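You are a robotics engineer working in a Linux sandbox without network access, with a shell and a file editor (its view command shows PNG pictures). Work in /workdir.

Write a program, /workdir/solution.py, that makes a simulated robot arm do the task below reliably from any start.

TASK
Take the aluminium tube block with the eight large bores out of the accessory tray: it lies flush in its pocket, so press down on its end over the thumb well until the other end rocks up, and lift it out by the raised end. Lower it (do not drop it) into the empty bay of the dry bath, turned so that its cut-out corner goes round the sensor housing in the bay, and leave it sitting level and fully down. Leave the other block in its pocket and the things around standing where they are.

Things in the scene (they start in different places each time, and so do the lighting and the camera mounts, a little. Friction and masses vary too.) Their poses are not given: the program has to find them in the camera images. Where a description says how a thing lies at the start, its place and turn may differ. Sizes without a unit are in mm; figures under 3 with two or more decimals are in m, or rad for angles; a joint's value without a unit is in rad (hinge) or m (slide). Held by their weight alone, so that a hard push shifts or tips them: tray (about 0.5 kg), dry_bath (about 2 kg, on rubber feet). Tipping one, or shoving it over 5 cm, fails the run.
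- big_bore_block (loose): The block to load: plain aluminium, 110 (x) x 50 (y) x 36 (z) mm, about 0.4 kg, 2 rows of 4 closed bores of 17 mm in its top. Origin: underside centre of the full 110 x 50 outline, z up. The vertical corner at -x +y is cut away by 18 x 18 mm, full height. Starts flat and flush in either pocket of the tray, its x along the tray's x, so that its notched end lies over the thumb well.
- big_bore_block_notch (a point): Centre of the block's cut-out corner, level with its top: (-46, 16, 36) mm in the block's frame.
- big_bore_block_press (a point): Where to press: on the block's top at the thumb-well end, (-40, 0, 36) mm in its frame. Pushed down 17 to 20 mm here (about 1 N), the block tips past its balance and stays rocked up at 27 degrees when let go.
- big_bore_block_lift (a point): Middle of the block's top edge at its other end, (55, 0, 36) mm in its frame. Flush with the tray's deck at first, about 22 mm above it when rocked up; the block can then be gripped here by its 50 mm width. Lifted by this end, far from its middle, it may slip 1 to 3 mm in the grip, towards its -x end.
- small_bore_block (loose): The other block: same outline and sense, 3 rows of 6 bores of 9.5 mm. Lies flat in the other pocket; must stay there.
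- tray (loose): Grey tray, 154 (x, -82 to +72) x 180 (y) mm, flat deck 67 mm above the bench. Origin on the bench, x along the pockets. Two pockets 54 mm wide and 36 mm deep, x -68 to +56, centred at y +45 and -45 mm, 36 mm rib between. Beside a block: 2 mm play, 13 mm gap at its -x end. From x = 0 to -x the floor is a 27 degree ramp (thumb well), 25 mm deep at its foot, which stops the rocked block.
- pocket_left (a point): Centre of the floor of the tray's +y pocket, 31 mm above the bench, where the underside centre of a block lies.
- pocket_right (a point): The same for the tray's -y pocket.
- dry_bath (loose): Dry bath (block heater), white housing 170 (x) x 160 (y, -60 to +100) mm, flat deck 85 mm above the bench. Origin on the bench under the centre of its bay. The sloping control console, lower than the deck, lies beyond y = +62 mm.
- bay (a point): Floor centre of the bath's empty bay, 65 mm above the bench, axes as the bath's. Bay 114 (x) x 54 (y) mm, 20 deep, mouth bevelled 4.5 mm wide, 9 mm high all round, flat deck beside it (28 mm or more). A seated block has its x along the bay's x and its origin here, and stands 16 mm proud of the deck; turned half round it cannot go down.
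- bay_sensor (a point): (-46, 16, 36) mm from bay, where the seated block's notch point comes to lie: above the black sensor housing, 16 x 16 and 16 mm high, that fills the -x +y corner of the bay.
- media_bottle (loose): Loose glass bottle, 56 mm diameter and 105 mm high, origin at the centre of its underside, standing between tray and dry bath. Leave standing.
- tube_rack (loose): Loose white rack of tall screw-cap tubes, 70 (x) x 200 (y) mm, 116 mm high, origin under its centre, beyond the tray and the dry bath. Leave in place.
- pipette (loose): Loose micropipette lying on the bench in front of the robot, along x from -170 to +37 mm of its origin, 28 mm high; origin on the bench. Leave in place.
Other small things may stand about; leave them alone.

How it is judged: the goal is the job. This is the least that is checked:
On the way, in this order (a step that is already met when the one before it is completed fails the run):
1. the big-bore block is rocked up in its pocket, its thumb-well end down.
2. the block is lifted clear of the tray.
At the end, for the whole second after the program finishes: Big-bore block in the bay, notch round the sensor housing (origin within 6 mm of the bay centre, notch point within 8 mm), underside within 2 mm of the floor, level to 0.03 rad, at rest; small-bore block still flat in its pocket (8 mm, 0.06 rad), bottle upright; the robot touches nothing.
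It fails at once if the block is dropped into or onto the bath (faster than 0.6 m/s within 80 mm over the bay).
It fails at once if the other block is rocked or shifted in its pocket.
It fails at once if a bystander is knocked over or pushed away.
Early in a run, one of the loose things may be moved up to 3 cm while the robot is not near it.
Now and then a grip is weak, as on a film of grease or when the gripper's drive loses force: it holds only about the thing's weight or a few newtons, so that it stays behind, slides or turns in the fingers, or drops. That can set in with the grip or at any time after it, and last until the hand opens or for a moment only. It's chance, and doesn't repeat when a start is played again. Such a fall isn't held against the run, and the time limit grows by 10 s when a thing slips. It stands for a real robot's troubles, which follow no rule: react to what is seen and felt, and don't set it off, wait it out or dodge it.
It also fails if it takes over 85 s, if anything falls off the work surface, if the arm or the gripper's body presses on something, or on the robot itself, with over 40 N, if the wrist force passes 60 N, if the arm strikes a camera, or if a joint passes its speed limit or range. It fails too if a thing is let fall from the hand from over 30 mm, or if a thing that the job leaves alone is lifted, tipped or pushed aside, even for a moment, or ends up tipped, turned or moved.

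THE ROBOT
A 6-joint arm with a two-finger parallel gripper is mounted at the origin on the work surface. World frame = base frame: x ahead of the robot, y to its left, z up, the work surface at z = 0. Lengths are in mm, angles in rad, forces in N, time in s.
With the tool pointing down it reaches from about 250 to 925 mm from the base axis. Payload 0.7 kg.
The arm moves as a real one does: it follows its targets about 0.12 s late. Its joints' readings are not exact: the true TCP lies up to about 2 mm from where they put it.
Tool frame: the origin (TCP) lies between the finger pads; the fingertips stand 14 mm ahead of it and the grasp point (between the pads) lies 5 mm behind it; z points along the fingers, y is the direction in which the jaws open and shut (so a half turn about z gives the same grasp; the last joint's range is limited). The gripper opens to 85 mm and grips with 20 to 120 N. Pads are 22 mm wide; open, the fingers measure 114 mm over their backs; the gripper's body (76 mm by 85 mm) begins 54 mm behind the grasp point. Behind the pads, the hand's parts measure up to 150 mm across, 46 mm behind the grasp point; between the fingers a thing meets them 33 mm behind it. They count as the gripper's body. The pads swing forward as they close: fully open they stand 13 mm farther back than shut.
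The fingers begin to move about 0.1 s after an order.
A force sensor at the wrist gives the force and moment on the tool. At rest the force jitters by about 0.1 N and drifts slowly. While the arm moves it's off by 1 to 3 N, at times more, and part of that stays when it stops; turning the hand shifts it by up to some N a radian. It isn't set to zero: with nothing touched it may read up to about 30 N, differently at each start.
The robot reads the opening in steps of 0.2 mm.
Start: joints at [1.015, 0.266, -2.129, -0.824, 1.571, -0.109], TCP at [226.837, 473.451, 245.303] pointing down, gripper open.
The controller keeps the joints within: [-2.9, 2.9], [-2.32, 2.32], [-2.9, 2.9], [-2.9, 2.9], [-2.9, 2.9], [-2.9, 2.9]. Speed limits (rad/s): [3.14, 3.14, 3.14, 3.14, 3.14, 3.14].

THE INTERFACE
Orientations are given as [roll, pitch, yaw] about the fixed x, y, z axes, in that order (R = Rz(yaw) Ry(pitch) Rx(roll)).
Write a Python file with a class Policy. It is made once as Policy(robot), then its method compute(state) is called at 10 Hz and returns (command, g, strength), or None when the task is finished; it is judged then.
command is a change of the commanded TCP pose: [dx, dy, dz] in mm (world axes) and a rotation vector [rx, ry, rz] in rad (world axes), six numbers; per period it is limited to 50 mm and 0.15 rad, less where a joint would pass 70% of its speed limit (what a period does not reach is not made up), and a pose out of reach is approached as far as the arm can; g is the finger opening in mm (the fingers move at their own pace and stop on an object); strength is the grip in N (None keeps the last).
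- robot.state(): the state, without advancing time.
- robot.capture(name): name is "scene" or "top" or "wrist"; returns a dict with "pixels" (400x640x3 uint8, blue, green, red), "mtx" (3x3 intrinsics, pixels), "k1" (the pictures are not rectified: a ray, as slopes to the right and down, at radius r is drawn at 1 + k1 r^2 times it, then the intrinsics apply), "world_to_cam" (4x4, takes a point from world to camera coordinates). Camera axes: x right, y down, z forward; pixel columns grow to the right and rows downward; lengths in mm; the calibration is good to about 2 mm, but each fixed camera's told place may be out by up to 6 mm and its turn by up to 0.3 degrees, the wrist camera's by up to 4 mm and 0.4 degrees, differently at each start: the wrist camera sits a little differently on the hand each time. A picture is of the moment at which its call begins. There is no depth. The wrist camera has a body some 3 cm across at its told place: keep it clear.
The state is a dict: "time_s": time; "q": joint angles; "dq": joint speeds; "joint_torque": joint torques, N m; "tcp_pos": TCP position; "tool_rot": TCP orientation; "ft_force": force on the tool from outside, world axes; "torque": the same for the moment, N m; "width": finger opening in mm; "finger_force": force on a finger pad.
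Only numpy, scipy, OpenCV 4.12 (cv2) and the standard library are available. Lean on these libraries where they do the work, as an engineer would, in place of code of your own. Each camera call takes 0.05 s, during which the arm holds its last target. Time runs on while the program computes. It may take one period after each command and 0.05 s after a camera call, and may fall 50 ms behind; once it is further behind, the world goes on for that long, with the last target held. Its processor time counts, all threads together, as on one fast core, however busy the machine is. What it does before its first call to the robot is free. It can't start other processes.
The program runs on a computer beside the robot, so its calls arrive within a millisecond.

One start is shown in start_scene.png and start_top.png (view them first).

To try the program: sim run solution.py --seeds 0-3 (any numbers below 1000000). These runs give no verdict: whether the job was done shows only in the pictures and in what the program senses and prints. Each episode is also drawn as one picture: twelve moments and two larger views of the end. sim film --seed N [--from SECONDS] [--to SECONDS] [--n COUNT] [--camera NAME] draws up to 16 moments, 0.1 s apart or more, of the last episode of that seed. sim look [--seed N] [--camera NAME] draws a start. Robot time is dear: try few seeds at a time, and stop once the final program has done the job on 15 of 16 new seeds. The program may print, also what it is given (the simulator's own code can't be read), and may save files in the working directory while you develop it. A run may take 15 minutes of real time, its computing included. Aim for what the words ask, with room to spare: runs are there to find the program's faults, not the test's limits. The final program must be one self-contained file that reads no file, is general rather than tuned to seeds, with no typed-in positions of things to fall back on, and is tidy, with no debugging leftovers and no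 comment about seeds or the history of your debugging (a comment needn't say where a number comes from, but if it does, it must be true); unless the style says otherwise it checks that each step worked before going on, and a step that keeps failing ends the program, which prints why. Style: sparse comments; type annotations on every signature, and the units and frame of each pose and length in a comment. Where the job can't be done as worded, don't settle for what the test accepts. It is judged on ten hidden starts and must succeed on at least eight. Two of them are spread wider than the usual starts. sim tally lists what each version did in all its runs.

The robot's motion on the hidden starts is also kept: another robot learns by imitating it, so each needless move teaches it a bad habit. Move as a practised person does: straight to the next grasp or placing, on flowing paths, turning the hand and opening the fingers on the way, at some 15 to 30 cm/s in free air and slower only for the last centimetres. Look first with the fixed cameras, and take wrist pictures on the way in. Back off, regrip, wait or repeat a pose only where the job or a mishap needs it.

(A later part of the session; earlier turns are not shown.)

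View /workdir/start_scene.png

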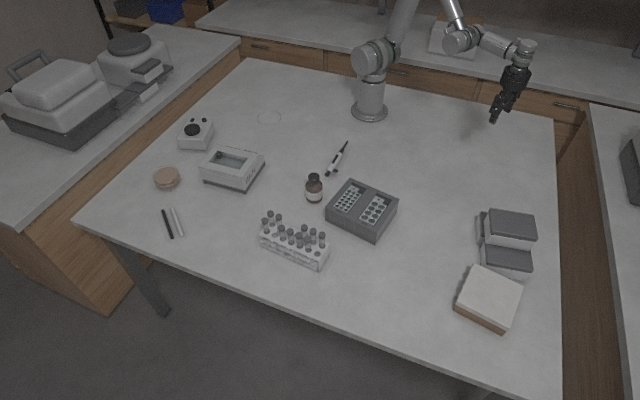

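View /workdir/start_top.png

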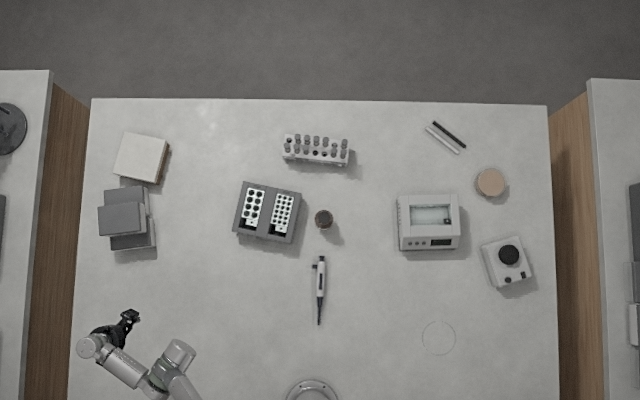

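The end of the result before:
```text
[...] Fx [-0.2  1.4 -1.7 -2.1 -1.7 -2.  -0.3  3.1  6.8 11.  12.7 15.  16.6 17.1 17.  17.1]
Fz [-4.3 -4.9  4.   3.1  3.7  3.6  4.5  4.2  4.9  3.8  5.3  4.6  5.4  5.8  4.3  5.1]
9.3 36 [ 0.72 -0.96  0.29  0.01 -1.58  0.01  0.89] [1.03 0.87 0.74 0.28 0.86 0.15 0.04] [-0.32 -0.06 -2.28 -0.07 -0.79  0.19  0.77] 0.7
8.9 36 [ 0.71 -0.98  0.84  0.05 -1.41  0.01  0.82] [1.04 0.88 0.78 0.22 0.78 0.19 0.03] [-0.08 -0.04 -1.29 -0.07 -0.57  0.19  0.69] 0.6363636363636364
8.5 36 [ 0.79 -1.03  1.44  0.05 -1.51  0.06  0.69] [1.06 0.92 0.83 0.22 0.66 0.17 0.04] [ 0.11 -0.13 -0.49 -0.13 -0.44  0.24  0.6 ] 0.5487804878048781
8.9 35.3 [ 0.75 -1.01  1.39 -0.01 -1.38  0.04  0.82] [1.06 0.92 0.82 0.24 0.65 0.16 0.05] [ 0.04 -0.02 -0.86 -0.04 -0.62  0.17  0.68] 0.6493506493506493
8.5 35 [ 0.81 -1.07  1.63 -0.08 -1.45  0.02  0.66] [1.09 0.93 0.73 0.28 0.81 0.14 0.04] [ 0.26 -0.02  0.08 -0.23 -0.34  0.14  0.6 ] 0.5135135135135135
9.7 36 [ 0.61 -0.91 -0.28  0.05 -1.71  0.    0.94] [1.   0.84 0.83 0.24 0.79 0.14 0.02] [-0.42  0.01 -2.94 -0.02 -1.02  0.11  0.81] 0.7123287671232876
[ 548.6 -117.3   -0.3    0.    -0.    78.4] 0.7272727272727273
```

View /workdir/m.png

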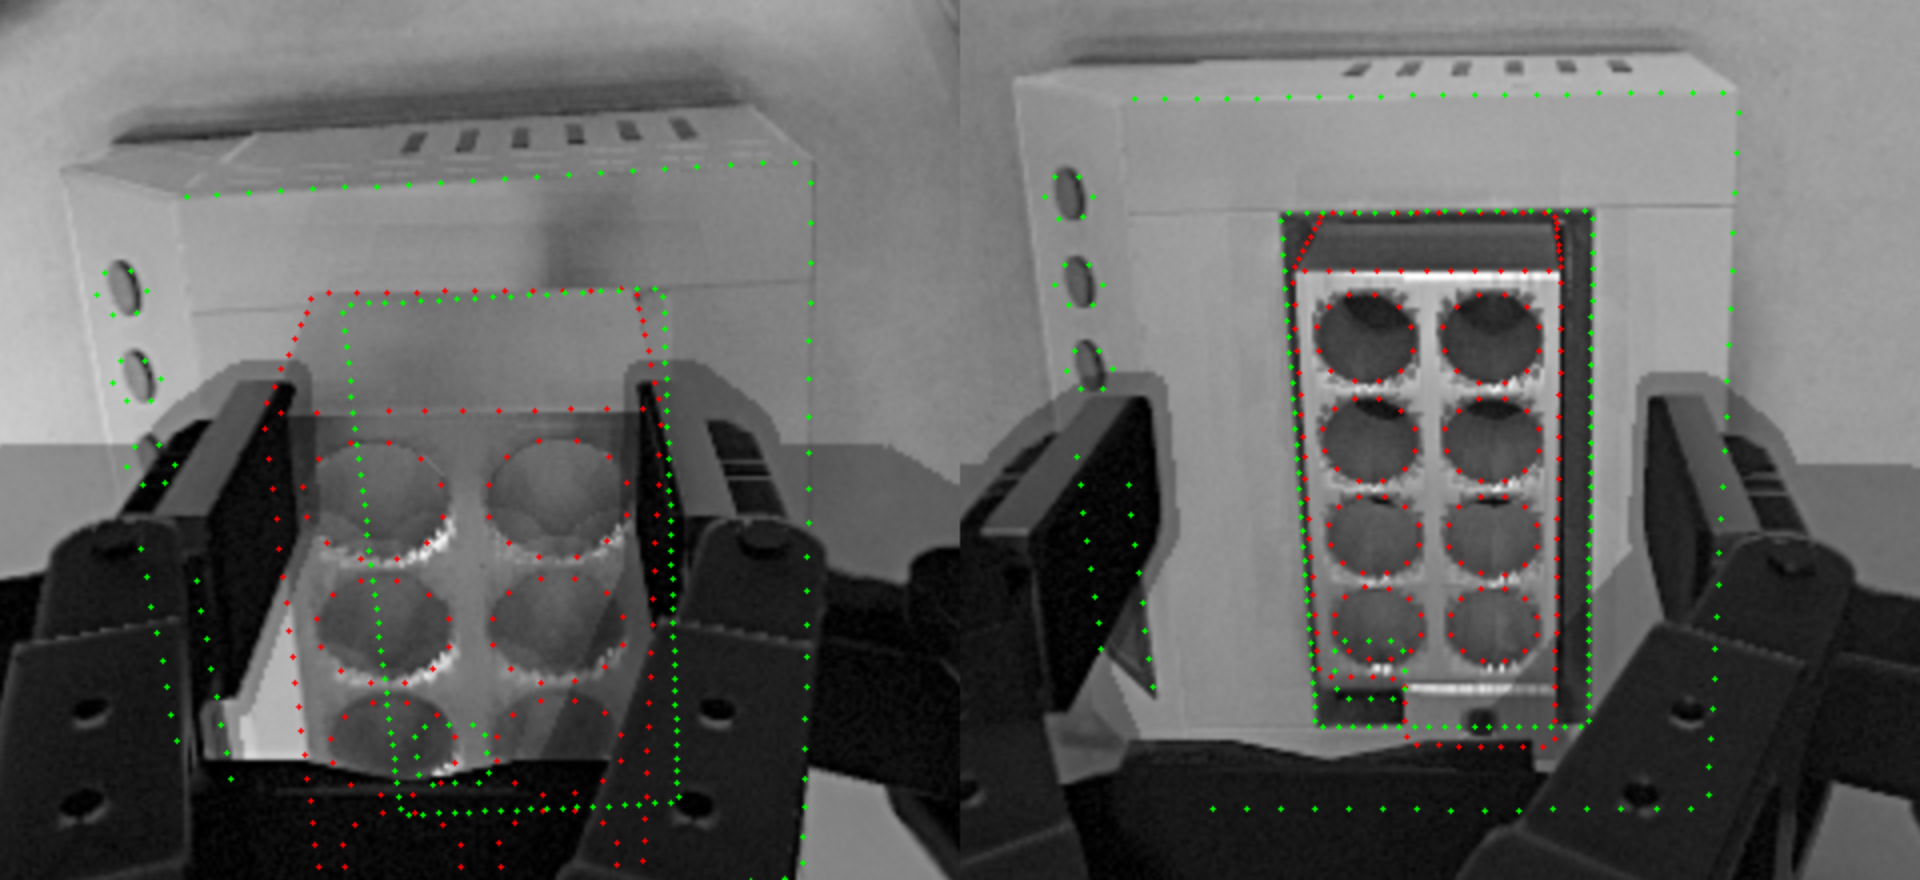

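```bash
cd /workdir; cat > dev/t3.py <<'E'
exec(open('dev/lib.py').read())
from scipy.optimize import least_squares
L=load('data/run_b_481.pkl');v=wv(L,-1);ba,s=fit(v,BATH_EDGES,pose(490.3,-354.2,yaw=np.radians(113.4)),(2,2,1,.002,.002,.02))
L=load('data/run_b_778.pkl');v0=wv(L,8);b0=pose(548.6,-117.3,-.3,yaw=np.radians(78.4))
for vv,bb,pts in((v0,b0,[(415,142),(470,139),(525,136),(578,134),(631,131),(684,129),(577,124),(579,144),(570,134),(586,134)]),(v,ba,[(1357-960,69),(1621-960,66)])):
    for p in pts:
        uv=(np.array(p)+.5)/4+[190,140]-.5
        print(least_squares(lambda x:vv.project(apply(bb,np.array([[85,*x]])))[0]-uv,[0,50]).x)
for f in sorted(glob.glob('data/run_b*')):
    S=[s for s in load(f)['states'] if s['finger_force']>50][4:-4];T=np.array([s['torque'] for s in S]);F=np.array([s['ft_force'] for s in S])
    print(np.sort(norm(np.diff(T,2,axis=0),axis=1))[-4:],np.sort(norm(np.diff(F,1,axis=0),axis=1))[-3:],np.ptp([s['width'] for s in S]),np.ptp([s['finger_force'] for s in S]))
E
python3 dev/t3.py
```

```text
[19.3  43.59]
[ 6.85 43.86]
[-5.54 44.12]
[-17.41  45.39]
[-29.23  45.47]
[-40.89  46.69]
[-17.57  32.99]
[-17.25  56.72]
[-15.63  44.85]
[-19.17  45.94]
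[20.84 40.62]
[-40.93  41.52]
[0.13 0.13 0.15 0.29] [1.65 2.01 2.26] 0.0 0.1266932487487793
[0.13 0.14 0.14 0.22] [1.64 1.81 2.02] 0.0 0.07433652877807617
[0.12 0.13 0.18 0.21] [1.56 1.65 1.71] 0.0 0.07889986038208008
[0.09 0.09 0.11 0.16] [1.45 1.7  1.82] 0.0 0.16488075256347656
[0.12 0.12 0.14 0.19] [1.5  1.59 1.71] 0.0 0.07146120071411133
[0.15 0.15 0.16 0.27] [1.29 1.42 1.55] 0.0 0.08967876434326172
[0.1  0.1  0.13 0.16] [1.66 1.78 1.9 ] 0.0 0.0838923454284668
[0.09 0.09 0.11 0.13] [1.3  1.39 1.52] 0.0 0.0837850570678711
[0.13 0.13 0.16 0.19] [1.74 2.11 2.34] 0.0 0.07619619369506836
[0.17 0.17 0.21 0.24] [1.87 2.06 2.14] 1.3370000000000033 9.934885769616812
```

```bash
cd /workdir; python3 - <<'E'
s=open('dev/b_vis.py').read()
def rep(a,b):
    global s
    assert a in s,a
    s=s.replace(a,b)
def between(a,b,new):
    global s
    i=s.index(a);j=s.index(b,i);s=s[:i]+new+s[j:]
between('def circle','def block_edges','''def circle(x: float, y: float, z: float, radius: float, count: int, roll: float = 0) -> Array:
    spokes = [pose(x, y, z, roll) @ pose(yaw=(i + 0.5) * 2 * np.pi / count) @ pose(radius) for i in range(count)]
    return np.array([spoke[:3, [3, 1, 2, 2]].T.ravel() for spoke in spokes])


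''')
rep('36, 9.3','36, 9.6')
rep('(11, 43.9, -1.6), (11, 48.6, -1.6)','(11, 43.9, -2), (11, 48.6, -2)')
rep('PAD_EDGES = ','BLOCK_TOP_EDGES = BLOCK_EDGES[BLOCK_EDGES[:, 2] > 35]\nPAD_EDGES = ')
rep('BLOCK_EDGES = block','BLOCK_CENTRE = np.array([0.0, 0.0, 18.0])  # mm, block frame\nBLOCK_EDGES = block')
rep('''[circle(x, 80.5, 70.6, 5.3, 6) for x in (22, 42, 62)])''','''[circle(x, 80.5, 70.6, 5.3, 8, -0.75) for x in (22, 42, 62)]
                       + [line((85, y + side, 32), (85, y + side, 52), 10, (1, 0, -0.1) * 2)
                          for y in range(-40, 21, 12) for side in (-2, 2)])''')
between('    def edge_field','def sample','''
def edge_field(image: Array, valid: Array, blur: float) -> Array:
    """Edge directions as doubled angles, so that either polarity counts alike."""
    dx, dy = cv2.Sobel(image, -1, 1, 0, scale=0.125), cv2.Sobel(image, -1, 0, 1, scale=0.125)
    weight = valid / (dx * dx + dy * dy + 9)
    return cv2.GaussianBlur(cv2.merge([(dx * dx - dy * dy) * weight, 2 * dx * dy * weight]), (0, 0), blur)


def doubled(normals: Array) -> Array:
    return np.stack([normals[:, 0] ** 2 - normals[:, 1] ** 2, 2 * normals.prod(1)], 1)


''')
rep('''    def project(self''','''    @cached_property
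    def field(self) -> Array:
        return edge_field(self.smooth, self.open, 1.5)

    def project(self''')
rep('''        cv2.polylines(self.open, [hull], True, 0, 5)
''','''        cv2.polylines(self.open, [hull], True, 0, 5)
        vars(self).pop("field", None)
''')
rep('field, ranked = view.edge_field(1.5), []','ranked = []')
rep('''        wanted = np.stack([normals[:, 0] ** 2 - normals[:, 1] ** 2, 2 * normals.prod(1)], 1)
        seen = sample(field,''','''        seen = sample(view.field,''')
rep('wanted.ravel()','doubled(normals).ravel()')
rep('''    return cv2.GaussianBlur(image, (0, 0), 0.7) - cv2.GaussianBlur(image, (0, 0), 5)''','''    return np.tanh((cv2.GaussianBlur(image, (0, 0), 0.7) - cv2.GaussianBlur(image, (0, 0), 4)) / 30)''')
between('def match','def calibrate_wrist','''def match(view: View, template: Array, model: Array, near: Array | None = None) -> tuple[Array, float]:
    """Find a thing from above by its drawing; return its pose and a score, which its edges must bear out."""
    # poses: mm, world, on the bench
    cells, yaws, half = PLAN, np.radians(np.arange(-180, 180, 5)), len(template) // 2
    if near is not None:
        column, row = np.round(cell_of(near[:3, 3])).astype(int)
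        span = half + 12
        cells = PLAN[max(row - span, 0):row + span + 1, max(column - span, 0):column + span + 1]
        yaws = yaw_of(near) + np.radians(np.arange(-21, 22, 3))
    flat, peaks = detail(sample(view.grey, view.project(cells + model[:, 2].max() * UP))), []
    for yaw in yaws:
        turned = cv2.warpAffine(template, cv2.getRotationMatrix2D((half, half), -np.degrees(yaw), 1), template.shape)
        _, score, _, (column, row) = cv2.minMaxLoc(cv2.matchTemplate(flat, turned, cv2.TM_CCOEFF_NORMED))
        peaks.append((pose(*cells[row + half, column + half], yaw=yaw), score))
    fits = [(fit(view, model, guess, (4, 4, 0.1, 0.001, 0.001, 0.04), (2, 1.5, 1.5)), score)
            for guess, score in best_of(peaks, 8)]
    return best_of([(place, share * score) for (place, share), score in fits])[0]


''')
rep('''        ranked.append((scores.max(), pose(*shifts[scores.argmax()]) @ guess))
    ranked.sort(key=lambda entry: -entry[0])
    return max((fit(view, model, guess, slack) for _, guess in ranked[:tries]), key=lambda entry: entry[1])''','''        ranked.append((pose(*shifts[scores.argmax()]) @ guess, scores.max()))
    return best_of([fit(view, model, guess, slack) for guess, _ in best_of(ranked, tries)])[0]''')
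rep('def fit(','''def best_of(scored: list[tuple[Array, float]], count: int = 1) -> list[tuple[Array, float]]:
    return sorted(scored, key=lambda entry: -entry[1])[:count]


def fit(''')
rep('def match(','''def cell_of(points: Array) -> Array:
    # mm, world -> column and row of the plan
    return (points[..., :2] - PLAN[0, 0, :2]) / CELL


def match(''')
s+='''

def resting(roll: float, pitch: float) -> Array:
    # the block lying on one of its faces, centred over the origin; mm, frame of the surface
    turned = pose(roll=roll, pitch=pitch) @ pose(*-BLOCK_CENTRE)
    return pose(z=-apply(turned, BLOCK_CORNERS)[:, 2].min()) @ turned


# Each way the block can lie, and the set-downs it takes to get it from there to bores up.
RESTS = [(resting(roll * np.pi / 2, pitch * np.pi / 2), turns)
         for roll, pitch, turns in [(0, 0, 0), (0, 1, 1), (0, -1, 1), (1, 0, 2), (-1, 0, 2), (2, 0, 2)]]


def evidence(view: View, block: Array) -> float:
    # how strongly the picture bears out a block pose (mm, world)
    _, pixels, normals = view.outline(BLOCK_EDGES, block)
    seen = sample(view.open, pixels[None])[0]
    agreement = (sample(view.field, pixels[None])[0] * doubled(normals)).sum(1) - 0.1
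    return float(agreement @ seen / np.sqrt(len(pixels)))


def settle_block(view: View, guess: Array) -> tuple[Array, float]:
    """Refine a loose block's pose, allowing for a lean and for its look-alike half turns."""
    # poses: mm, world; returns the pose and its evidence
    slack, nudges = (4, 4, 4, 0.1, 0.1, 0.1), np.arange(-6, 7, 3)
    centre = pose(*apply(guess, BLOCK_CENTRE[None])[0])
    leans = [centre @ pose(roll=roll, pitch=pitch) @ inv(centre) @ guess
             for roll, pitch in product(np.linspace(-0.5, 0.5, 5), repeat=2)]
    block, _ = search(view, BLOCK_EDGES, leans, box(nudges, nudges, 3 * nudges), slack)
    options = [fit(view, BLOCK_EDGES, guess, slack)[0], block]
    block = max(options, key=lambda option: evidence(view, option))
    options = [block, *nudged(block, np.pi * np.eye(6)[3:], BLOCK_CENTRE)]
    options = [fit(view, BLOCK_EDGES, option, slack, (3, 2, 2))[0] for option in options]
    return best_of([(option, evidence(view, option)) for option in options])[0]


def block_candidates(view: View, centre: Array, floor: Callable[[Array], Array]) -> list[Array]:
    """Poses (mm, world) near centre (mm, world) at which some face of the block seems to lie uppermost."""
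    step, half, found = 2.5, 25, []
    ticks = np.arange(-90, 91) * step
    cells = np.stack(np.meshgrid(centre[0] + ticks, centre[1] + ticks, [0]), -1)[:, :, 0]
    floors = floor(cells[half:-half, half:-half])
    for (rest, _), level in product(RESTS, np.unique(floors)):
        heights = apply(rest, BLOCK_EDGES[:, :3])[:, 2]
        face = BLOCK_EDGES[heights > heights.max() - 1]
        pixels = view.project(cells + (level + heights.max()) * UP)
        field = edge_field(sample(view.smooth, pixels), sample(view.open, pixels), 0.8)
        left, low, wide, high = cv2.boundingRect((floors == level).astype(np.uint8))
        field, peaks = field[low:low + high + 2 * half, left:left + wide + 2 * half], []
        for yaw in np.radians(np.arange(0, 360, 6)):
            turned = pose(yaw=yaw) @ rest
            columns, rows = np.round(apply(turned, face[:, :3])[:, :2] / step + half).astype(int).T
            template = np.zeros((2 * half + 1, 2 * half + 1, 2), np.float32)
            template[rows, columns] = -doubled(face[:, 3:6] @ turned[:2, :3].T)
            _, score, _, (column, row) = cv2.minMaxLoc(cv2.matchTemplate(field, template, cv2.TM_CCORR))
            peaks.append((pose(*cells[low + row + half, left + column + half, :2], level) @ turned, score))
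        found += [guess for guess, _ in best_of(peaks, 2)]
    return found


class Bench:
    """A plan of the bench: the tray, the bath and whatever else stands on it."""

    def __init__(self, top: View, tray: Array, bath: Array) -> None:
        self.tray, self.bath = tray, bath  # poses: mm, world
        flat = sample(top.smooth, top.project(PLAN + 50 * UP))
        flat /= np.median(flat)
        busy = (cv2.morphologyEx(flat, cv2.MORPH_GRADIENT, np.ones((3, 3))) > 0.15) | (flat < 0.55)
        busy &= self.floor(PLAN, 22) == 0
        busy = cv2.morphologyEx(busy.astype(np.uint8), cv2.MORPH_CLOSE, np.ones((7, 7)))
        self.room = CELL * cv2.distanceTransform(1 - busy, cv2.DIST_L2, 5)  # mm to the nearest bystander

    def floor(self, points: Array, margin: float = 0) -> Array:
        # height (mm) of the tray, the bath or the bench under points (mm, world), the things grown by margin (mm)
        height = np.zeros(points.shape[:-1])
        for place, centre, half, deck in ((self.tray, (-5, 0), (77, 90), 67), (self.bath, (0, 20), (85, 80), 85)):
            local = (points - place[:3, 3]) @ place[:3, :2]
            height[np.all(np.abs(local - centre) < np.add(half, margin), axis=-1)] = deck
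        return height

    def risk(self, points: Array) -> float:
        """Infinite if points (mm, world) meet the bench, tray or bath; else how far they crowd bystanders."""
        if np.any(points[:, 2] < self.floor(points, 3) + 1.5):
            return np.inf
        crowded = np.clip(1 - sample(self.room, cell_of(points)[None])[0] / 15, 0, 1)
        return float(crowded @ (points[:, 2] < 122))
'''
open('dev/b_vis.py','w').write(s)

s=open('dev/a_geom.py').read()
rep('from itertools','from functools import cached_property\nfrom itertools')
between('def gap','def yaw_of','''def lean_of(hand: Array) -> float:
    # rad between straight down and the tool axis of a TCP pose in the world
    return float(np.arccos(np.clip(-hand[2, 2], -1, 1)))


''')
open('dev/a_geom.py','w').write(s)

s=open('dev/c_arm.py').read()
between('def reachable','@dataclass','''def reachable(hand: Array) -> bool:
    """Whether a TCP pose (mm, world) is within the joints' ranges, with the wrist above the bench's things."""
    q = joints(hand)
    wrist_height = 254.8 + 460.7 * np.cos(q[1]) + 343.8 * np.cos(q[1] - q[2])  # mm, world
    return bool(np.all(np.abs(q) < (2.8, 2.2, 2.85, 2.8, 2.6, 2.86)) and wrist_height > 150)


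''')
rep('/ 1.1)','/ 1.25)')
rep('''        self.state = state
''','')
rep('''        self.width = float''','''        self.moment = np.array(state["torque"])  # N m, world
        self.squeeze = float(state["finger_force"])  # N
        self.width = float''')
between('    def halt','    def command','''    def halt(self) -> None:
        """Stop where the hand is, not where it was being sent."""
        self.strokes = []
        self.base = self.goal = self.hand

''')
i=s.index('        turn = Rotation.from_matrix(target')
s=s[:i]+'''        if self.remaining() <= 0:
            self.base, self.strokes = self.goal, []
        shift = target[:3, 3] - self.sent[:3, 3]
        turn = Rotation.from_matrix(target[:3, :3] @ self.sent[:3, :3].T).as_rotvec()
        # The controller drops what exceeds its limits, so keep within them and catch up later.
        excess = max(1, norm(shift) / 48, norm(turn) / 0.148, np.abs(joints(target) - joints(self.sent)).max() / 0.2)
        self.sent = self.sent.copy()
        self.sent[:3, 3] += shift / excess
        self.sent[:3, :3] = Rotation.from_rotvec(turn / excess).as_matrix() @ self.sent[:3, :3]
        return np.concatenate([shift, turn]) / excess, self.opening, self.strength
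'''
rep('''        spin = float''','''        if not np.all(np.abs(joints(goal)) < 2.9):
            raise Failure(f"the arm cannot take the pose needed at {goal[:3, 3].round()}")
        spin = float''')
rep('@dataclass','''class Failure(Exception):
    """The job cannot go on."""


class Mishap(Exception):
    """The block is not where it should be, and the hand is not holding it."""


class Slip(Exception):
    """The block is still in the hand, but its placing must be planned anew."""


@dataclass''')
rep('''        self.strength = 40.0  # N
''','')
rep('self.strength','STRENGTH')
rep('PERIOD = 0.1  # s\n','PERIOD = 0.1  # s\nSTRENGTH = 90.0  # N\n')
open('dev/c_arm.py','w').write(s)
E
cat > dev/d_pol.py <<'E'


ROCKED = np.radians(27)  # the block's tilt on the ramp
PRESSED = 0.4  # rad, the tilt to which the fingers take it
CLEAR = 130.0  # mm, world: height at which a load passes over the bottle and the rack
READY = 66.0  # mm, opening beside the block
END_GRIP = pose(45, 0, 25 + tip_reach(50)) @ DOWN  # TCP pose: mm, block frame
BODY = np.vstack([box((-36, 0, 36), (-40, 0, 40), range(-60, -220, -25)),
                  box((50, 86), (-8, 28), (-111, -147))])  # palm, wrist and camera: mm, tool frame


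def hand_points(width: float) -> Array:
    # points on the outside of the hand at an opening in mm; mm, tool frame
    fingers = np.vstack(hand_parts(width)[:4])
    return np.vstack([fingers, box((-19, 19), (-72, 72), (-51,)), BODY])


def misfit(a: Array, b: Array) -> float:
    # mm by which the block's corners differ at most between two of its poses in one frame
    return float(norm(apply(a - b, BLOCK_CORNERS), axis=1).max())


def thickness(grip: Array) -> float:
    # mm of block between the pads, for a TCP pose in the block's frame
    return 50.0 if abs(grip[1, 1]) > 0.7 else 36.0


def lowest(block: Array) -> float:
    # mm, height of the lowest corner of a block pose in the world
    return float(apply(block, BLOCK_CORNERS)[:, 2].min())


def best_rest(grip: Array) -> tuple[Array, float]:
    """The most useful way to set the block down from a grip (mm, block frame), and the work left after it."""
    points = hand_points(thickness(grip))
    for rest, turns in RESTS:
        if lean_of(rest @ grip) < 0.85 and apply(rest @ grip, points)[:, 2].min() > 4:
            return rest, turns + 1
    return RESTS[0][0], np.inf


class Policy:
    def __init__(self, robot: Any) -> None:
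        cv2.setNumThreads(1)
        self.robot = robot
        self.arm = Arm(robot.state())
        self.grip = END_GRIP  # TCP pose: mm, block frame
        self.held: tuple[float, float] | None = None  # opening (mm) and pad force (N) while carrying
        self.felt: deque[Array] = deque(maxlen=3)  # force (N) and moment (N m), world
        self.steps = self.job()

    def compute(self, state: dict[str, Any]) -> Command | None:
        self.arm.sense(state)
        self.felt.append(np.concatenate([self.arm.force, self.arm.moment]))
        try:
            return next(self.steps, None)
        except Failure as failure:
            print(f"Stopped: {failure}.")
            return None

    def job(self) -> Steps:
        self.survey()
        block = self.pocket()  # pose: mm, world
        for _ in range(9):
            try:
                if misfit(block, self.pocket()) < 15:
                    yield from self.rock()
                    yield from self.draw_out()
                elif misfit(block, self.pocket(ROCKED)) < 9:
                    yield from self.travel(self.pocket(ROCKED) @ pose(z=24) @ END_GRIP, READY)
                    yield from self.draw_out()
                else:
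                    yield from self.pick_up(block)
                block = yield from self.deliver()
            except Mishap as mishap:
                print(f"Looking for the block: {mishap}.")
                block = yield from self.find_block()
            if self.is_seated(block):
                print("The block is seated in the bay.")
                return
        raise Failure("the block is still not seated after nine grips")

    def pocket(self, tilt: float = 0) -> Array:
        # the block's pose in its pocket, rocked by tilt (rad); mm, world
        return self.bench.tray @ pose(0, self.pocket_y, 31, pitch=-tilt)

    def seat(self) -> Array:
        # the block's pose in the bay; mm, world
        return self.bench.bath @ pose(z=65)

    def is_seated(self, block: Array) -> bool:
        # block pose: mm, world
        return misfit(block, self.seat()) < 6.5

    # Looking

    def survey(self) -> None:
        for _ in range(3):
            top = View(self.robot.capture("top"))
            self.mend, share = calibrate_wrist(View(self.robot.capture("wrist")), self.arm.hand)
            trays = {y: match(top, template, TRAY_EDGES) for y, template in TRAY_DRAWINGS.items()}
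            self.pocket_y = max(trays, key=lambda y: trays[y][1])  # mm, tray frame
            self.top_tray, tray_score = trays[self.pocket_y]  # pose by the top camera: mm, world
            bath, bath_score = match(top, BATH_DRAWING, BATH_EDGES)
            note("survey", share, trays[45], trays[-45], bath, bath_score)  #D
            if share > 0.5 and min(tray_score, bath_score) > 0.25:
                self.bench = Bench(top, self.top_tray, bath)
                self.bath_seen = False
                return
        raise Failure("the cameras do not show the tray, the dry bath and the fingers")

    def wrist_view(self) -> View:
        self.arm.sense(self.robot.state())
        view = View(self.robot.capture("wrist"), self.mend)
        for part in hand_parts(self.arm.width):
            view.hide(apply(self.arm.hand, part))
        return view

    def see_tray(self, view: View) -> bool:
        tray, share = search_bench(view, TRAY_EDGES, self.bench.tray, 45)
        note("tray", tray, share)  #D
        if share > 0.65:
            self.bench.tray = tray
        return share > 0.65

    def see_bath(self, view: View, radius: float) -> bool:
        # radius: mm around where the bath is thought to be
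        view.hide(apply(self.arm.hand @ inv(self.grip), BLOCK_CORNERS))
        bath, share = search_bench(view, BATH_EDGES, self.bench.bath, radius)
        note("bath", bath, share)  #D
        if share > 0.62:
            self.bench.bath, self.bath_seen = bath, True
        return share > 0.62

    def see_bath_from_above(self) -> None:
        """Follow the bath if it was moved. The tray, seen by both cameras, gives the top camera's error."""
        bath, score = match(View(self.robot.capture("top")), BATH_DRAWING, BATH_EDGES, self.bench.bath)
        error = (self.bench.tray - self.top_tray)[:2, 3]  # mm, world
        if score > 0.25:
            self.bench.bath = pose(*error) @ bath if norm(error) < 17 else bath
        note("bath top", self.bench.bath, score, error)  #D

    def see_grip(self, view: View) -> None:
        hand, slack = self.arm.hand, (2, 2, 2, 0.01, 0.015, 0.01)
        expected = hand @ inv(self.grip)
        block, share = fit(view, BLOCK_EDGES, expected, slack)
        if share < 0.68:
            swings = [hand @ pose(z=5, pitch=angle) @ pose(z=-5) @ inv(self.grip)
                      for angle in np.radians(np.arange(-100, 101, 5))]
            slides = box(np.arange(-16, 17, 2), (0,), np.arange(-12, 19, 3)) @ hand[:3, :3].T
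            other, other_share = search(view, BLOCK_EDGES, swings, slides, (2, 2, 2, 0.01, 0.05, 0.01), 5)
            note("  swing", inv(other) @ hand @ DOWN, other_share, evidence(view, other), evidence(view, block))  #D
            if other_share > share + 0.12 and evidence(view, other) > evidence(view, block):
                block = other
        self.grip = inv(block) @ hand
        self.held = self.arm.width, self.arm.squeeze
        note("grip", self.grip @ DOWN, share, self.held)  #D
        if misfit(block, expected) > 9:
            raise Slip("it moved in the fingers")

    def find_block(self) -> Steps:
        """Let go, rise and find the block; return its pose (mm, world)."""
        arm = self.arm
        centre = apply(arm.hand @ inv(self.grip), BLOCK_CENTRE[None])[0]  # mm, world
        self.held, arm.opening = None, max(arm.opening, READY)
        yield from self.follow(-3)
        arm.aim(pose(z=max(0, 165 - arm.goal[2, 3])) @ arm.goal)
        yield from self.follow(-1)
        view = self.wrist_view()
        for place in (self.pocket(), self.pocket(ROCKED), self.seat()):
            block, share = fit(view, BLOCK_TOP_EDGES, place, (3, 2, 1, 0.01, 0.02, 0.02))
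            note("known", inv(place) @ block, share, evidence(view, block))  #D
            if share > 0.8 and misfit(block, place) < 6 and evidence(view, block) > 3:
                return block
        arm.opening = 85
        heading = yaw_of(arm.goal)
        for back in (60, 150, -30):
            arm.aim(pose(*centre[:2], 215, yaw=heading) @ pose(-back) @ DOWN)
            yield from self.follow(-2)
            view = self.wrist_view()
            view.hide(apply(self.bench.tray @ pose(0, -self.pocket_y, 31), box((-52, 52), (-22, 22), (36,))))
            found = [settle_block(view, guess) for guess in block_candidates(view, centre, self.bench.floor)]
            block, score = best_of(found)[0]
            note("found", best_of(found, 4))  #D
            if score > 4:
                return block
        raise Failure("the block is nowhere to be seen")

    # Moving

    def follow(self, lead: int = 0, touch: float = np.inf) -> Steps:
        """Run the strokes until lead periods before their end (after it, if negative), minding the load.

        Stops early and returns True if the upward force rises by touch (N).
        """
        arm, start = self.arm, self.arm.force
        for _ in range(arm.remaining() - lead):
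            yield arm.command()
            jolt = self.felt[-1] - self.felt[0]
            if arm.force[2] - start[2] > touch:
                arm.halt()
                return True
            try:
                if self.held and arm.width < self.held[0] - 7:
                    raise Mishap("it slipped out of the fingers")
                if norm(jolt[:3]) > 22 and norm(arm.force - start) > 22:
                    raise (Slip if self.held else Mishap)("the hand ran into something")
                if self.held and (abs(arm.width - self.held[0]) > 0.7 or abs(arm.squeeze - self.held[1]) > 6
                                  or norm(np.diff(self.felt, 2, axis=0)[0, 3:]) > 0.4 and touch == np.inf):
                    self.see_grip(self.wrist_view())
            except (Mishap, Slip):
                arm.halt()
                raise
        return False

    def travel(self, goal: Array, opening: float) -> Steps:
        """Start the empty hand for a TCP pose (mm, world), over the top of things if it is far."""
        arm = self.arm
        arm.opening = opening  # mm
        height = CLEAR + 25  # mm, world
        if norm((goal - arm.goal)[:2, 3]) > 60 or abs((joints(goal) - joints(arm.goal))[5]) > 0.3:
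            if arm.goal[2, 3] < height:
                arm.aim(pose(z=height - arm.goal[2, 3]) @ arm.goal)
                yield from self.follow(3)
            if goal[2, 3] < height:
                arm.aim(pose(z=height - goal[2, 3]) @ goal)
                yield from self.follow(3)
        arm.aim(goal)

    # The steps of the job

    def pressing(self, tilt: float) -> Array:
        # TCP pose with the edge of the shut fingertips on the press point of the tilted block; mm, world
        return self.pocket(tilt) @ pose(-40, -2, 36, pitch=tilt - PRESSED) @ pose(11, 0, tip_reach(0)) @ DOWN

    def rock(self) -> Steps:
        """Press the thumb-well end down along its own arc, and start for the raised end."""
        arm = self.arm
        yield from self.travel(pose(z=75) @ self.pressing(-0.3), 0)
        for lead in (4, -1, -3):
            yield from self.follow(lead)
            view = self.wrist_view()
            if self.see_tray(view):
                break
        else:
            raise Failure("the wrist camera does not show the tray")
        note("pocket", self.pocket_y, [evidence(view, self.bench.tray @ pose(0, y, 31)) for y in (-45, 45)])  #D
        self.pocket_y = max((-45, 45), key=lambda y: evidence(view, self.bench.tray @ pose(0, y, 31)))
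        for _ in range(3):
            arm.aim(self.pressing(-0.3), 200)
            yield from self.follow(3)
            if self.see_tray(self.wrist_view()) and norm((self.pressing(-0.3) - arm.goal)[:3, 3]) < 4:
                break
        else:
            raise Failure("the tray does not stay in one place")
        for tilt in (-0.08, 0.16, PRESSED):
            arm.aim(self.pressing(tilt), 65 if tilt < 0 else 45, 3)
            if (yield from self.follow(0 if tilt == PRESSED else 2, touch=12)):
                break
        arm.aim(pose(z=24) @ self.pressing(0), 150, 3)
        yield from self.follow(3)
        arm.aim(self.pocket(ROCKED) @ pose(z=24) @ END_GRIP, 130)
        yield from self.follow(arm.remaining() - 1)
        arm.opening = READY

    def close(self, grip: Array) -> Steps:
        # grip: TCP pose, mm, block frame
        arm, self.grip = self.arm, grip
        arm.opening = 0
        for _ in range(9):
            yield arm.command()
            if arm.squeeze > 0.9 * STRENGTH:
                break
        if abs(arm.width - thickness(grip)) > 7:
            raise Mishap("the fingers missed it")
        if arm.squeeze < 0.5 * STRENGTH:
            raise Mishap("the grip on it is weak")

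    def draw_out(self) -> Steps:
        """Grip the raised end and lift the block until it is about to clear the tray."""
        arm = self.arm
        yield from self.follow(3)
        view = self.wrist_view()
        self.see_tray(view)
        block, share = fit(view, BLOCK_TOP_EDGES, self.pocket(ROCKED), (2, 2, 0.05, 0.001, 0.001, 0.01))
        note("rocked", inv(self.pocket(ROCKED)) @ block, share)  #D
        if share < 0.6 or evidence(view, block) < evidence(view, self.pocket()):
            raise Mishap("it did not stay rocked up")
        arm.aim(block @ END_GRIP, 70, 3, 6)
        if (yield from self.follow(touch=8)) and norm((arm.hand - block @ END_GRIP)[:3, 3]) > 4:
            raise Mishap("the fingers could not get down beside it")
        if not self.bath_seen:
            self.see_bath_from_above()
        yield from self.close(END_GRIP)
        gripped = arm.goal
        arm.aim(pose(*3 * self.bench.tray[:2, 0], 85) @ gripped, 150)
        try:
            yield from self.follow(arm.remaining() - 6)
            self.see_grip(self.wrist_view())
            if arm.width < 40:
                raise Mishap("it stayed behind")
        except (Mishap, Slip) as trouble:
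            arm.halt()
            self.held = None
            if arm.width > 40:
                arm.aim(gripped, 50)
                yield from self.follow(-1, touch=7)
            raise Mishap(trouble) from None

    def choose_grip(self, block: Array) -> Array:
        """The grip (mm, block frame) that gets a loose block (mm, world) to the bay most simply and safely."""
        options = []
        for roll, pitch, along, depth in product(range(4), range(24), (2, -22, 25, 42), (7, -4)):
            grip = (pose(along, 0, 18, roll * np.pi / 2) @ pose(pitch=pitch * np.pi / 12)
                    @ pose(z=depth + tip_reach(50)) @ DOWN)
            hand, width = block @ grip, thickness(grip)
            inside = apply(inv(grip), BLOCK_EDGES[:, :3])
            if lean_of(hand) > 0.85 or np.any((np.abs(inside[:, 0]) < 40) & (inside[:, 2] < -34)):
                continue
            if reachable(hand) and reachable(pose(z=CLEAR) @ hand):
                points = np.vstack([hand_points(width), hand_points(width + 16), hand_points(width + 16) - 30 * UP])
                work = 0 if self.fits_bay(grip) else best_rest(grip)[1]
                turning = abs((joints(hand) - joints(self.arm.goal))[5])
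                cost = (10 * work + 3 * self.bench.risk(apply(hand, points)) + abs(along) / 20
                        + 2 * lean_of(hand) + 2 * lean_of(best_rest(grip)[0] @ grip) + turning / 3 + depth / 20)
                options.append((grip, -cost))
        if not options or not np.isfinite(best_of(options)[0][1]):
            raise Failure("the block lies where the fingers cannot get at it")
        note("choose", best_of(options)[0][0] @ DOWN, best_of(options)[0][1])  #D
        return best_of(options)[0][0]

    def pick_up(self, block: Array) -> Steps:
        """Grip a block that lies loose at a pose (mm, world), and start to lift it."""
        arm = self.arm
        for _ in range(3):
            self.grip = grip = self.choose_grip(block)
            yield from self.travel(pose(z=35) @ block @ grip @ pose(z=-30), thickness(grip) + 16)
            yield from self.follow(1)
            expected, (block, score) = block, settle_block(self.wrist_view(), block)
            note("closer", block, score)  #D
            if score < 2.5:
                raise Mishap("it is not where it seemed to be")
            if misfit(block, expected) < 20:
                break
        else:
            raise Mishap("it looks different each time")
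        arm.aim(block @ grip @ pose(z=-30), 150)
        yield from self.follow(3)
        arm.aim(block @ grip, 50, 3)
        if (yield from self.follow(-1, touch=7)) and norm((arm.hand - block @ grip)[:3, 3]) > 5:
            raise Mishap("the fingers could not get down beside it")
        yield from self.close(grip)
        arm.aim(pose(z=max(30, CLEAR - 30 - lowest(block))) @ arm.goal, 200)
        yield from self.follow(arm.remaining() - 5)
        self.held = max(arm.width, thickness(grip) - 4), arm.squeeze

    def fits_bay(self, grip: Array) -> bool:
        # grip: TCP pose, mm, block frame
        return (lean_of(grip) < 0.45 and reachable(self.seat() @ grip)
                and apply(grip, hand_points(50))[:, 2].min() > 21.5)

    def choose_spot(self) -> Array:
        """A pose (mm, world) on free bench nearby at which to set the block down for a new grip."""
        rest, work = best_rest(self.grip)
        here = apply(self.arm.hand @ inv(self.grip), BLOCK_CENTRE[None])[0]
        cells = PLAN[::5, ::5]
        spots = cells[(self.bench.room[::5, ::5] > 90) & (self.bench.floor(cells, 85) == 0) & (cells[..., 0] > 280)
                      & (np.abs(norm(cells, axis=-1) - 580) < 190)]
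        detours = norm(spots - here, axis=1) + 0.5 * norm(spots - self.seat()[:3, 3], axis=1)
        points, options = hand_points(thickness(self.grip) + 16), []
        for index, yaw in product(np.argsort(detours)[:60:3], np.radians(np.arange(0, 360, 30))):
            block = pose(*spots[index], yaw=yaw) @ rest
            hand = block @ self.grip
            # The next grip leans the other way.
            mirrored = hand @ pose(pitch=2 * np.arctan2(hand[2, 0], -hand[2, 2]) * -1)
            if reachable(hand) and reachable(pose(z=CLEAR) @ hand):
                turning = abs((joints(hand) - joints(self.arm.goal))[5])
                options.append((block, -detours[index] / 100 - turning - 3 * self.bench.risk(apply(hand, points))
                                - 5 * (not reachable(mirrored)) - 2 * abs(joints(hand)[5]) // 5))
        if not options or not np.isfinite(work + best_of(options)[0][1]):
            raise Failure("there is no way to set the block down for a new grip")
        note("spot", best_of(options)[0])  #D
        return best_of(options)[0][0]

    def deliver(self) -> Steps:
        """Take the held block to the bay, or to the bench if the grip does not suit; return its pose (mm, world)."""
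        arm = self.arm
        for _ in range(5):
            try:
                if self.fits_bay(self.grip):
                    yield from self.carry(self.seat())
                    yield from self.insert()
                    block = self.seat()
                else:
                    block = self.choose_spot()
                    yield from self.carry(block)
                    yield from self.set_down(block)
                break
            except Slip as slip:
                print(f"Placing the block anew: {slip}.")
                arm.halt()
                yield arm.command()
        else:
            raise Failure("the block could not be placed in five tries")
        self.held, arm.opening = None, thickness(self.grip) + 16
        yield from self.follow(-2)
        arm.aim(pose(z=45) @ arm.goal @ pose(z=-30), 200)
        yield from self.follow()
        seen, share = fit(self.wrist_view(), BLOCK_TOP_EDGES, block, (2, 2, 2, 0.02, 0.04, 0.02))
        note("placed", inv(block) @ seen, share)  #D
        if self.is_seated(block) and not (share > 0.65 and self.is_seated(seen)):
            raise Mishap("it does not look seated")
        return block

    def carry(self, block: Array) -> Steps:
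        """Lift the load clear of everything and start it for above a block pose (mm, world)."""
        arm = self.arm
        load = arm.goal @ inv(self.grip)
        above = pose(z=CLEAR - lowest(block)) @ block @ self.grip
        if lowest(load) < 88:
            arm.aim(pose(z=CLEAR - 20 - lowest(load)) @ arm.goal, 200)
        yield from self.follow(4)
        spin = float((joints(above) - joints(arm.goal))[[0, 5]] @ (1, -1))
        levelled = pose(yaw=-spin) @ above
        levelled[:2, 3] = arm.goal[:2, 3] + 30 * arm.goal[:2, 2]
        if lean_of(above) < 0.2 and reachable(levelled):
            arm.aim(levelled, 150)
            yield from self.follow(arm.remaining() - 3)
        else:
            arm.aim(pose(z=max(0, CLEAR + 15 - lowest(arm.goal @ inv(self.grip)))) @ arm.goal, 200)
            yield from self.follow(3)
        arm.aim(above)

    def insert(self) -> Steps:
        arm = self.arm
        yield from self.follow(1)
        view = self.wrist_view()
        self.see_grip(view)
        if not self.see_bath(view, 15):
            yield from self.look_past_load()
        arm.aim(pose(z=31) @ self.seat() @ self.grip, 120, 4)
        yield from self.follow(1)
        view = self.wrist_view()
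        self.see_grip(view)
        self.see_bath(view, 3)
        free = arm.force
        arm.aim(pose(z=22) @ self.seat() @ self.grip, 50, 3)
        touched = yield from self.follow(2, touch=7)
        if not touched:
            arm.aim(pose(z=-1) @ self.seat() @ self.grip, 40, 3)
            touched = yield from self.follow(-2, touch=7)
        if not touched and arm.force[2] - free[2] < 1.2:
            arm.aim(pose(z=-2.5) @ arm.goal, 10, 1)
            yield from self.follow(-1, touch=1.5)
        rise = (arm.hand - self.seat() @ self.grip)[2, 3]  # mm, world
        note("down", rise, arm.force - free, touched)  #D
        if rise > 5:
            self.see_grip(self.wrist_view())
            yield from self.look_past_load()
            raise Slip("it caught on the way into the bay")

    def look_past_load(self) -> Steps:
        """Draw back until the load no longer hides the bay, find the bay, and return above it."""
        arm = self.arm
        arm.aim(pose(z=CLEAR + 10 - lowest(arm.goal @ inv(self.grip))) @ arm.goal, 200)
        yield from self.follow(3)
        arm.aim(pose(*-70 * arm.goal[:2, 0], 20) @ arm.goal, 200)
        yield from self.follow(-1)
        if not self.see_bath(self.wrist_view(), 45):
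            raise Failure("the wrist camera does not show the dry bath")
        arm.aim(pose(z=CLEAR - 65) @ self.seat() @ self.grip, 200)
        yield from self.follow(2)

    def set_down(self, block: Array) -> Steps:
        # block: pose on the bench, mm, world
        arm = self.arm
        yield from self.follow(1)
        self.see_grip(self.wrist_view())
        arm.aim(pose(z=18) @ block @ self.grip, 200)
        if not (yield from self.follow(1, touch=8)):
            arm.aim(pose(z=-10) @ block @ self.grip, 25, 3)
            yield from self.follow(-1, touch=3.5)
E
cat > dev/mk.sh <<'E'
cd /workdir; cat dev/a_geom.py dev/b_vis.py dev/c_arm.py dev/d_pol.py > dev/full.py; grep -v '#D$' dev/full.py > solution.py
t=$1; shift; (cat dev/full.py dev/z_log.py "$@"; echo "_TAG='$t'") > dev/run.py
E
sed -i 's/^from dataclasses/from collections import deque\n&/' dev/a_geom.py
sh dev/mk.sh c
cat > dev/t4.py <<'E'
exec(open('dev/lib.py').read())
cv2.setNumThreads(1)
d=load(glob.glob('data/start*')[0]);c=d['top'];R=[]
for k in range(40):
    c['pixels']=cv2.imread(f'looks/top_{k}.png');v=View(c);t=time.time()
    T=sorted(match(v,x,TRAY_EDGES)[1] for x in TRAY_DRAWINGS.values());B=match(v,BATH_DRAWING,BATH_EDGES)
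    d['wrist']['pixels']=cv2.imread(f'looks/wrist_{k}.png');m,s=calibrate_wrist(View(d['wrist']),H(d['st']))
    R.append([T[1],T[1]-T[0],B[1],yaw_of(B[0]),s,time.time()-t])
print(np.min(R,0),np.max(R,0));ims=[]
for f in sorted(glob.glob('data/run_b*')):
    L=load(f);v=wv(L,0);(T,s),y=max(((match(v,x,TRAY_EDGES),y) for y,x in TRAY_DRAWINGS.items()),key=lambda e:e[0][1]);B,sb=match(v,BATH_DRAWING,BATH_EDGES)
    be=Bench(v,T,B);im=cv2.cvtColor(sample(v.grey,v.project(PLAN+50*UP)).astype(np.uint8),8);im[be.room==0,2]=255;im[(be.room>90)&(be.floor(PLAN,85)==0),1]=220;ims.append(im)
    w=wv(L,2);T,s=search_bench(w,TRAY_EDGES,T,45);w4=wv(L,4);T4,_=search_bench(w4,TRAY_EDGES,T,45)
    b,sr=fit(w4,BLOCK_TOP_EDGES,T4@pose(0,y,31,pitch=-ROCKED),(2,2,.05,.001,.001,.01));_,sf=fit(wv(L,3),BLOCK_TOP_EDGES,T@pose(0,y,31,pitch=-ROCKED),(2,2,.05,.001,.001,.01))
    print(six(B),np.array([sb,s]+[evidence(w,T@pose(0,k,31)) for k in(y,-y)]),np.array([sr,sf,evidence(w4,b),evidence(w4,T4@pose(0,y,31))]))
cv2.imwrite('m.png',cv2.resize(np.vstack([np.hstack(ims[:5]),np.hstack(ims[5:])]),None,fx=1.6,fy=1.6))
E
python3 dev/t4.py
```

View /workdir/m.png

```text
[0.39 0.13 0.48 1.01 0.7  0.21] [0.77 0.37 0.68 2.18 0.8  0.24]
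[ 622.1 -177.3   -0.     0.    -0.    64.7] [0.63 0.91 7.44 2.48] [0.78 0.44 4.5  1.68]
[ 606.9 -302.6   -0.     0.    -0.    67.8] [0.54 1.   8.24 3.84] [0.86 0.69 5.55 0.81]
[ 461.9 -122.    -0.     0.    -0.    80.9] [0.49 0.96 8.38 2.92] [0.87 0.66 5.75 1.79]
[519.7 160.5  -0.   -0.    0.   58.8] [0.62 0.97 6.58 2.25] [0.86 0.73 5.03 0.91]
[595.4 177.7  -0.    0.    0.  112.4] [0.6  0.89 7.96 2.81] [0.84 0.77 5.71 0.07]
[ 482.3 -330.4    0.    -0.     0.   113.4] [0.54 0.97 7.83 4.17] [0.85 0.72 6.28 0.29]
[ 639.4 -165.7   -0.     0.    -0.    59.8] [0.68 0.87 8.01 4.45] [0.8  0.69 4.87 1.66]
[586.9 232.6   0.    0.   -0.   67.1] [0.6  0.93 7.74 3.28] [0.81 0.74 4.58 1.34]
[649.8 104.4  -0.    0.   -0.  118.9] [0.66 1.   6.42 2.61] [0.84 0.68 4.78 1.64]
[ 523.4 -117.5   -0.     0.    -0.    78.8] [0.64 1.   7.05 3.3 ] [0.8  0.69 6.28 1.55]
```

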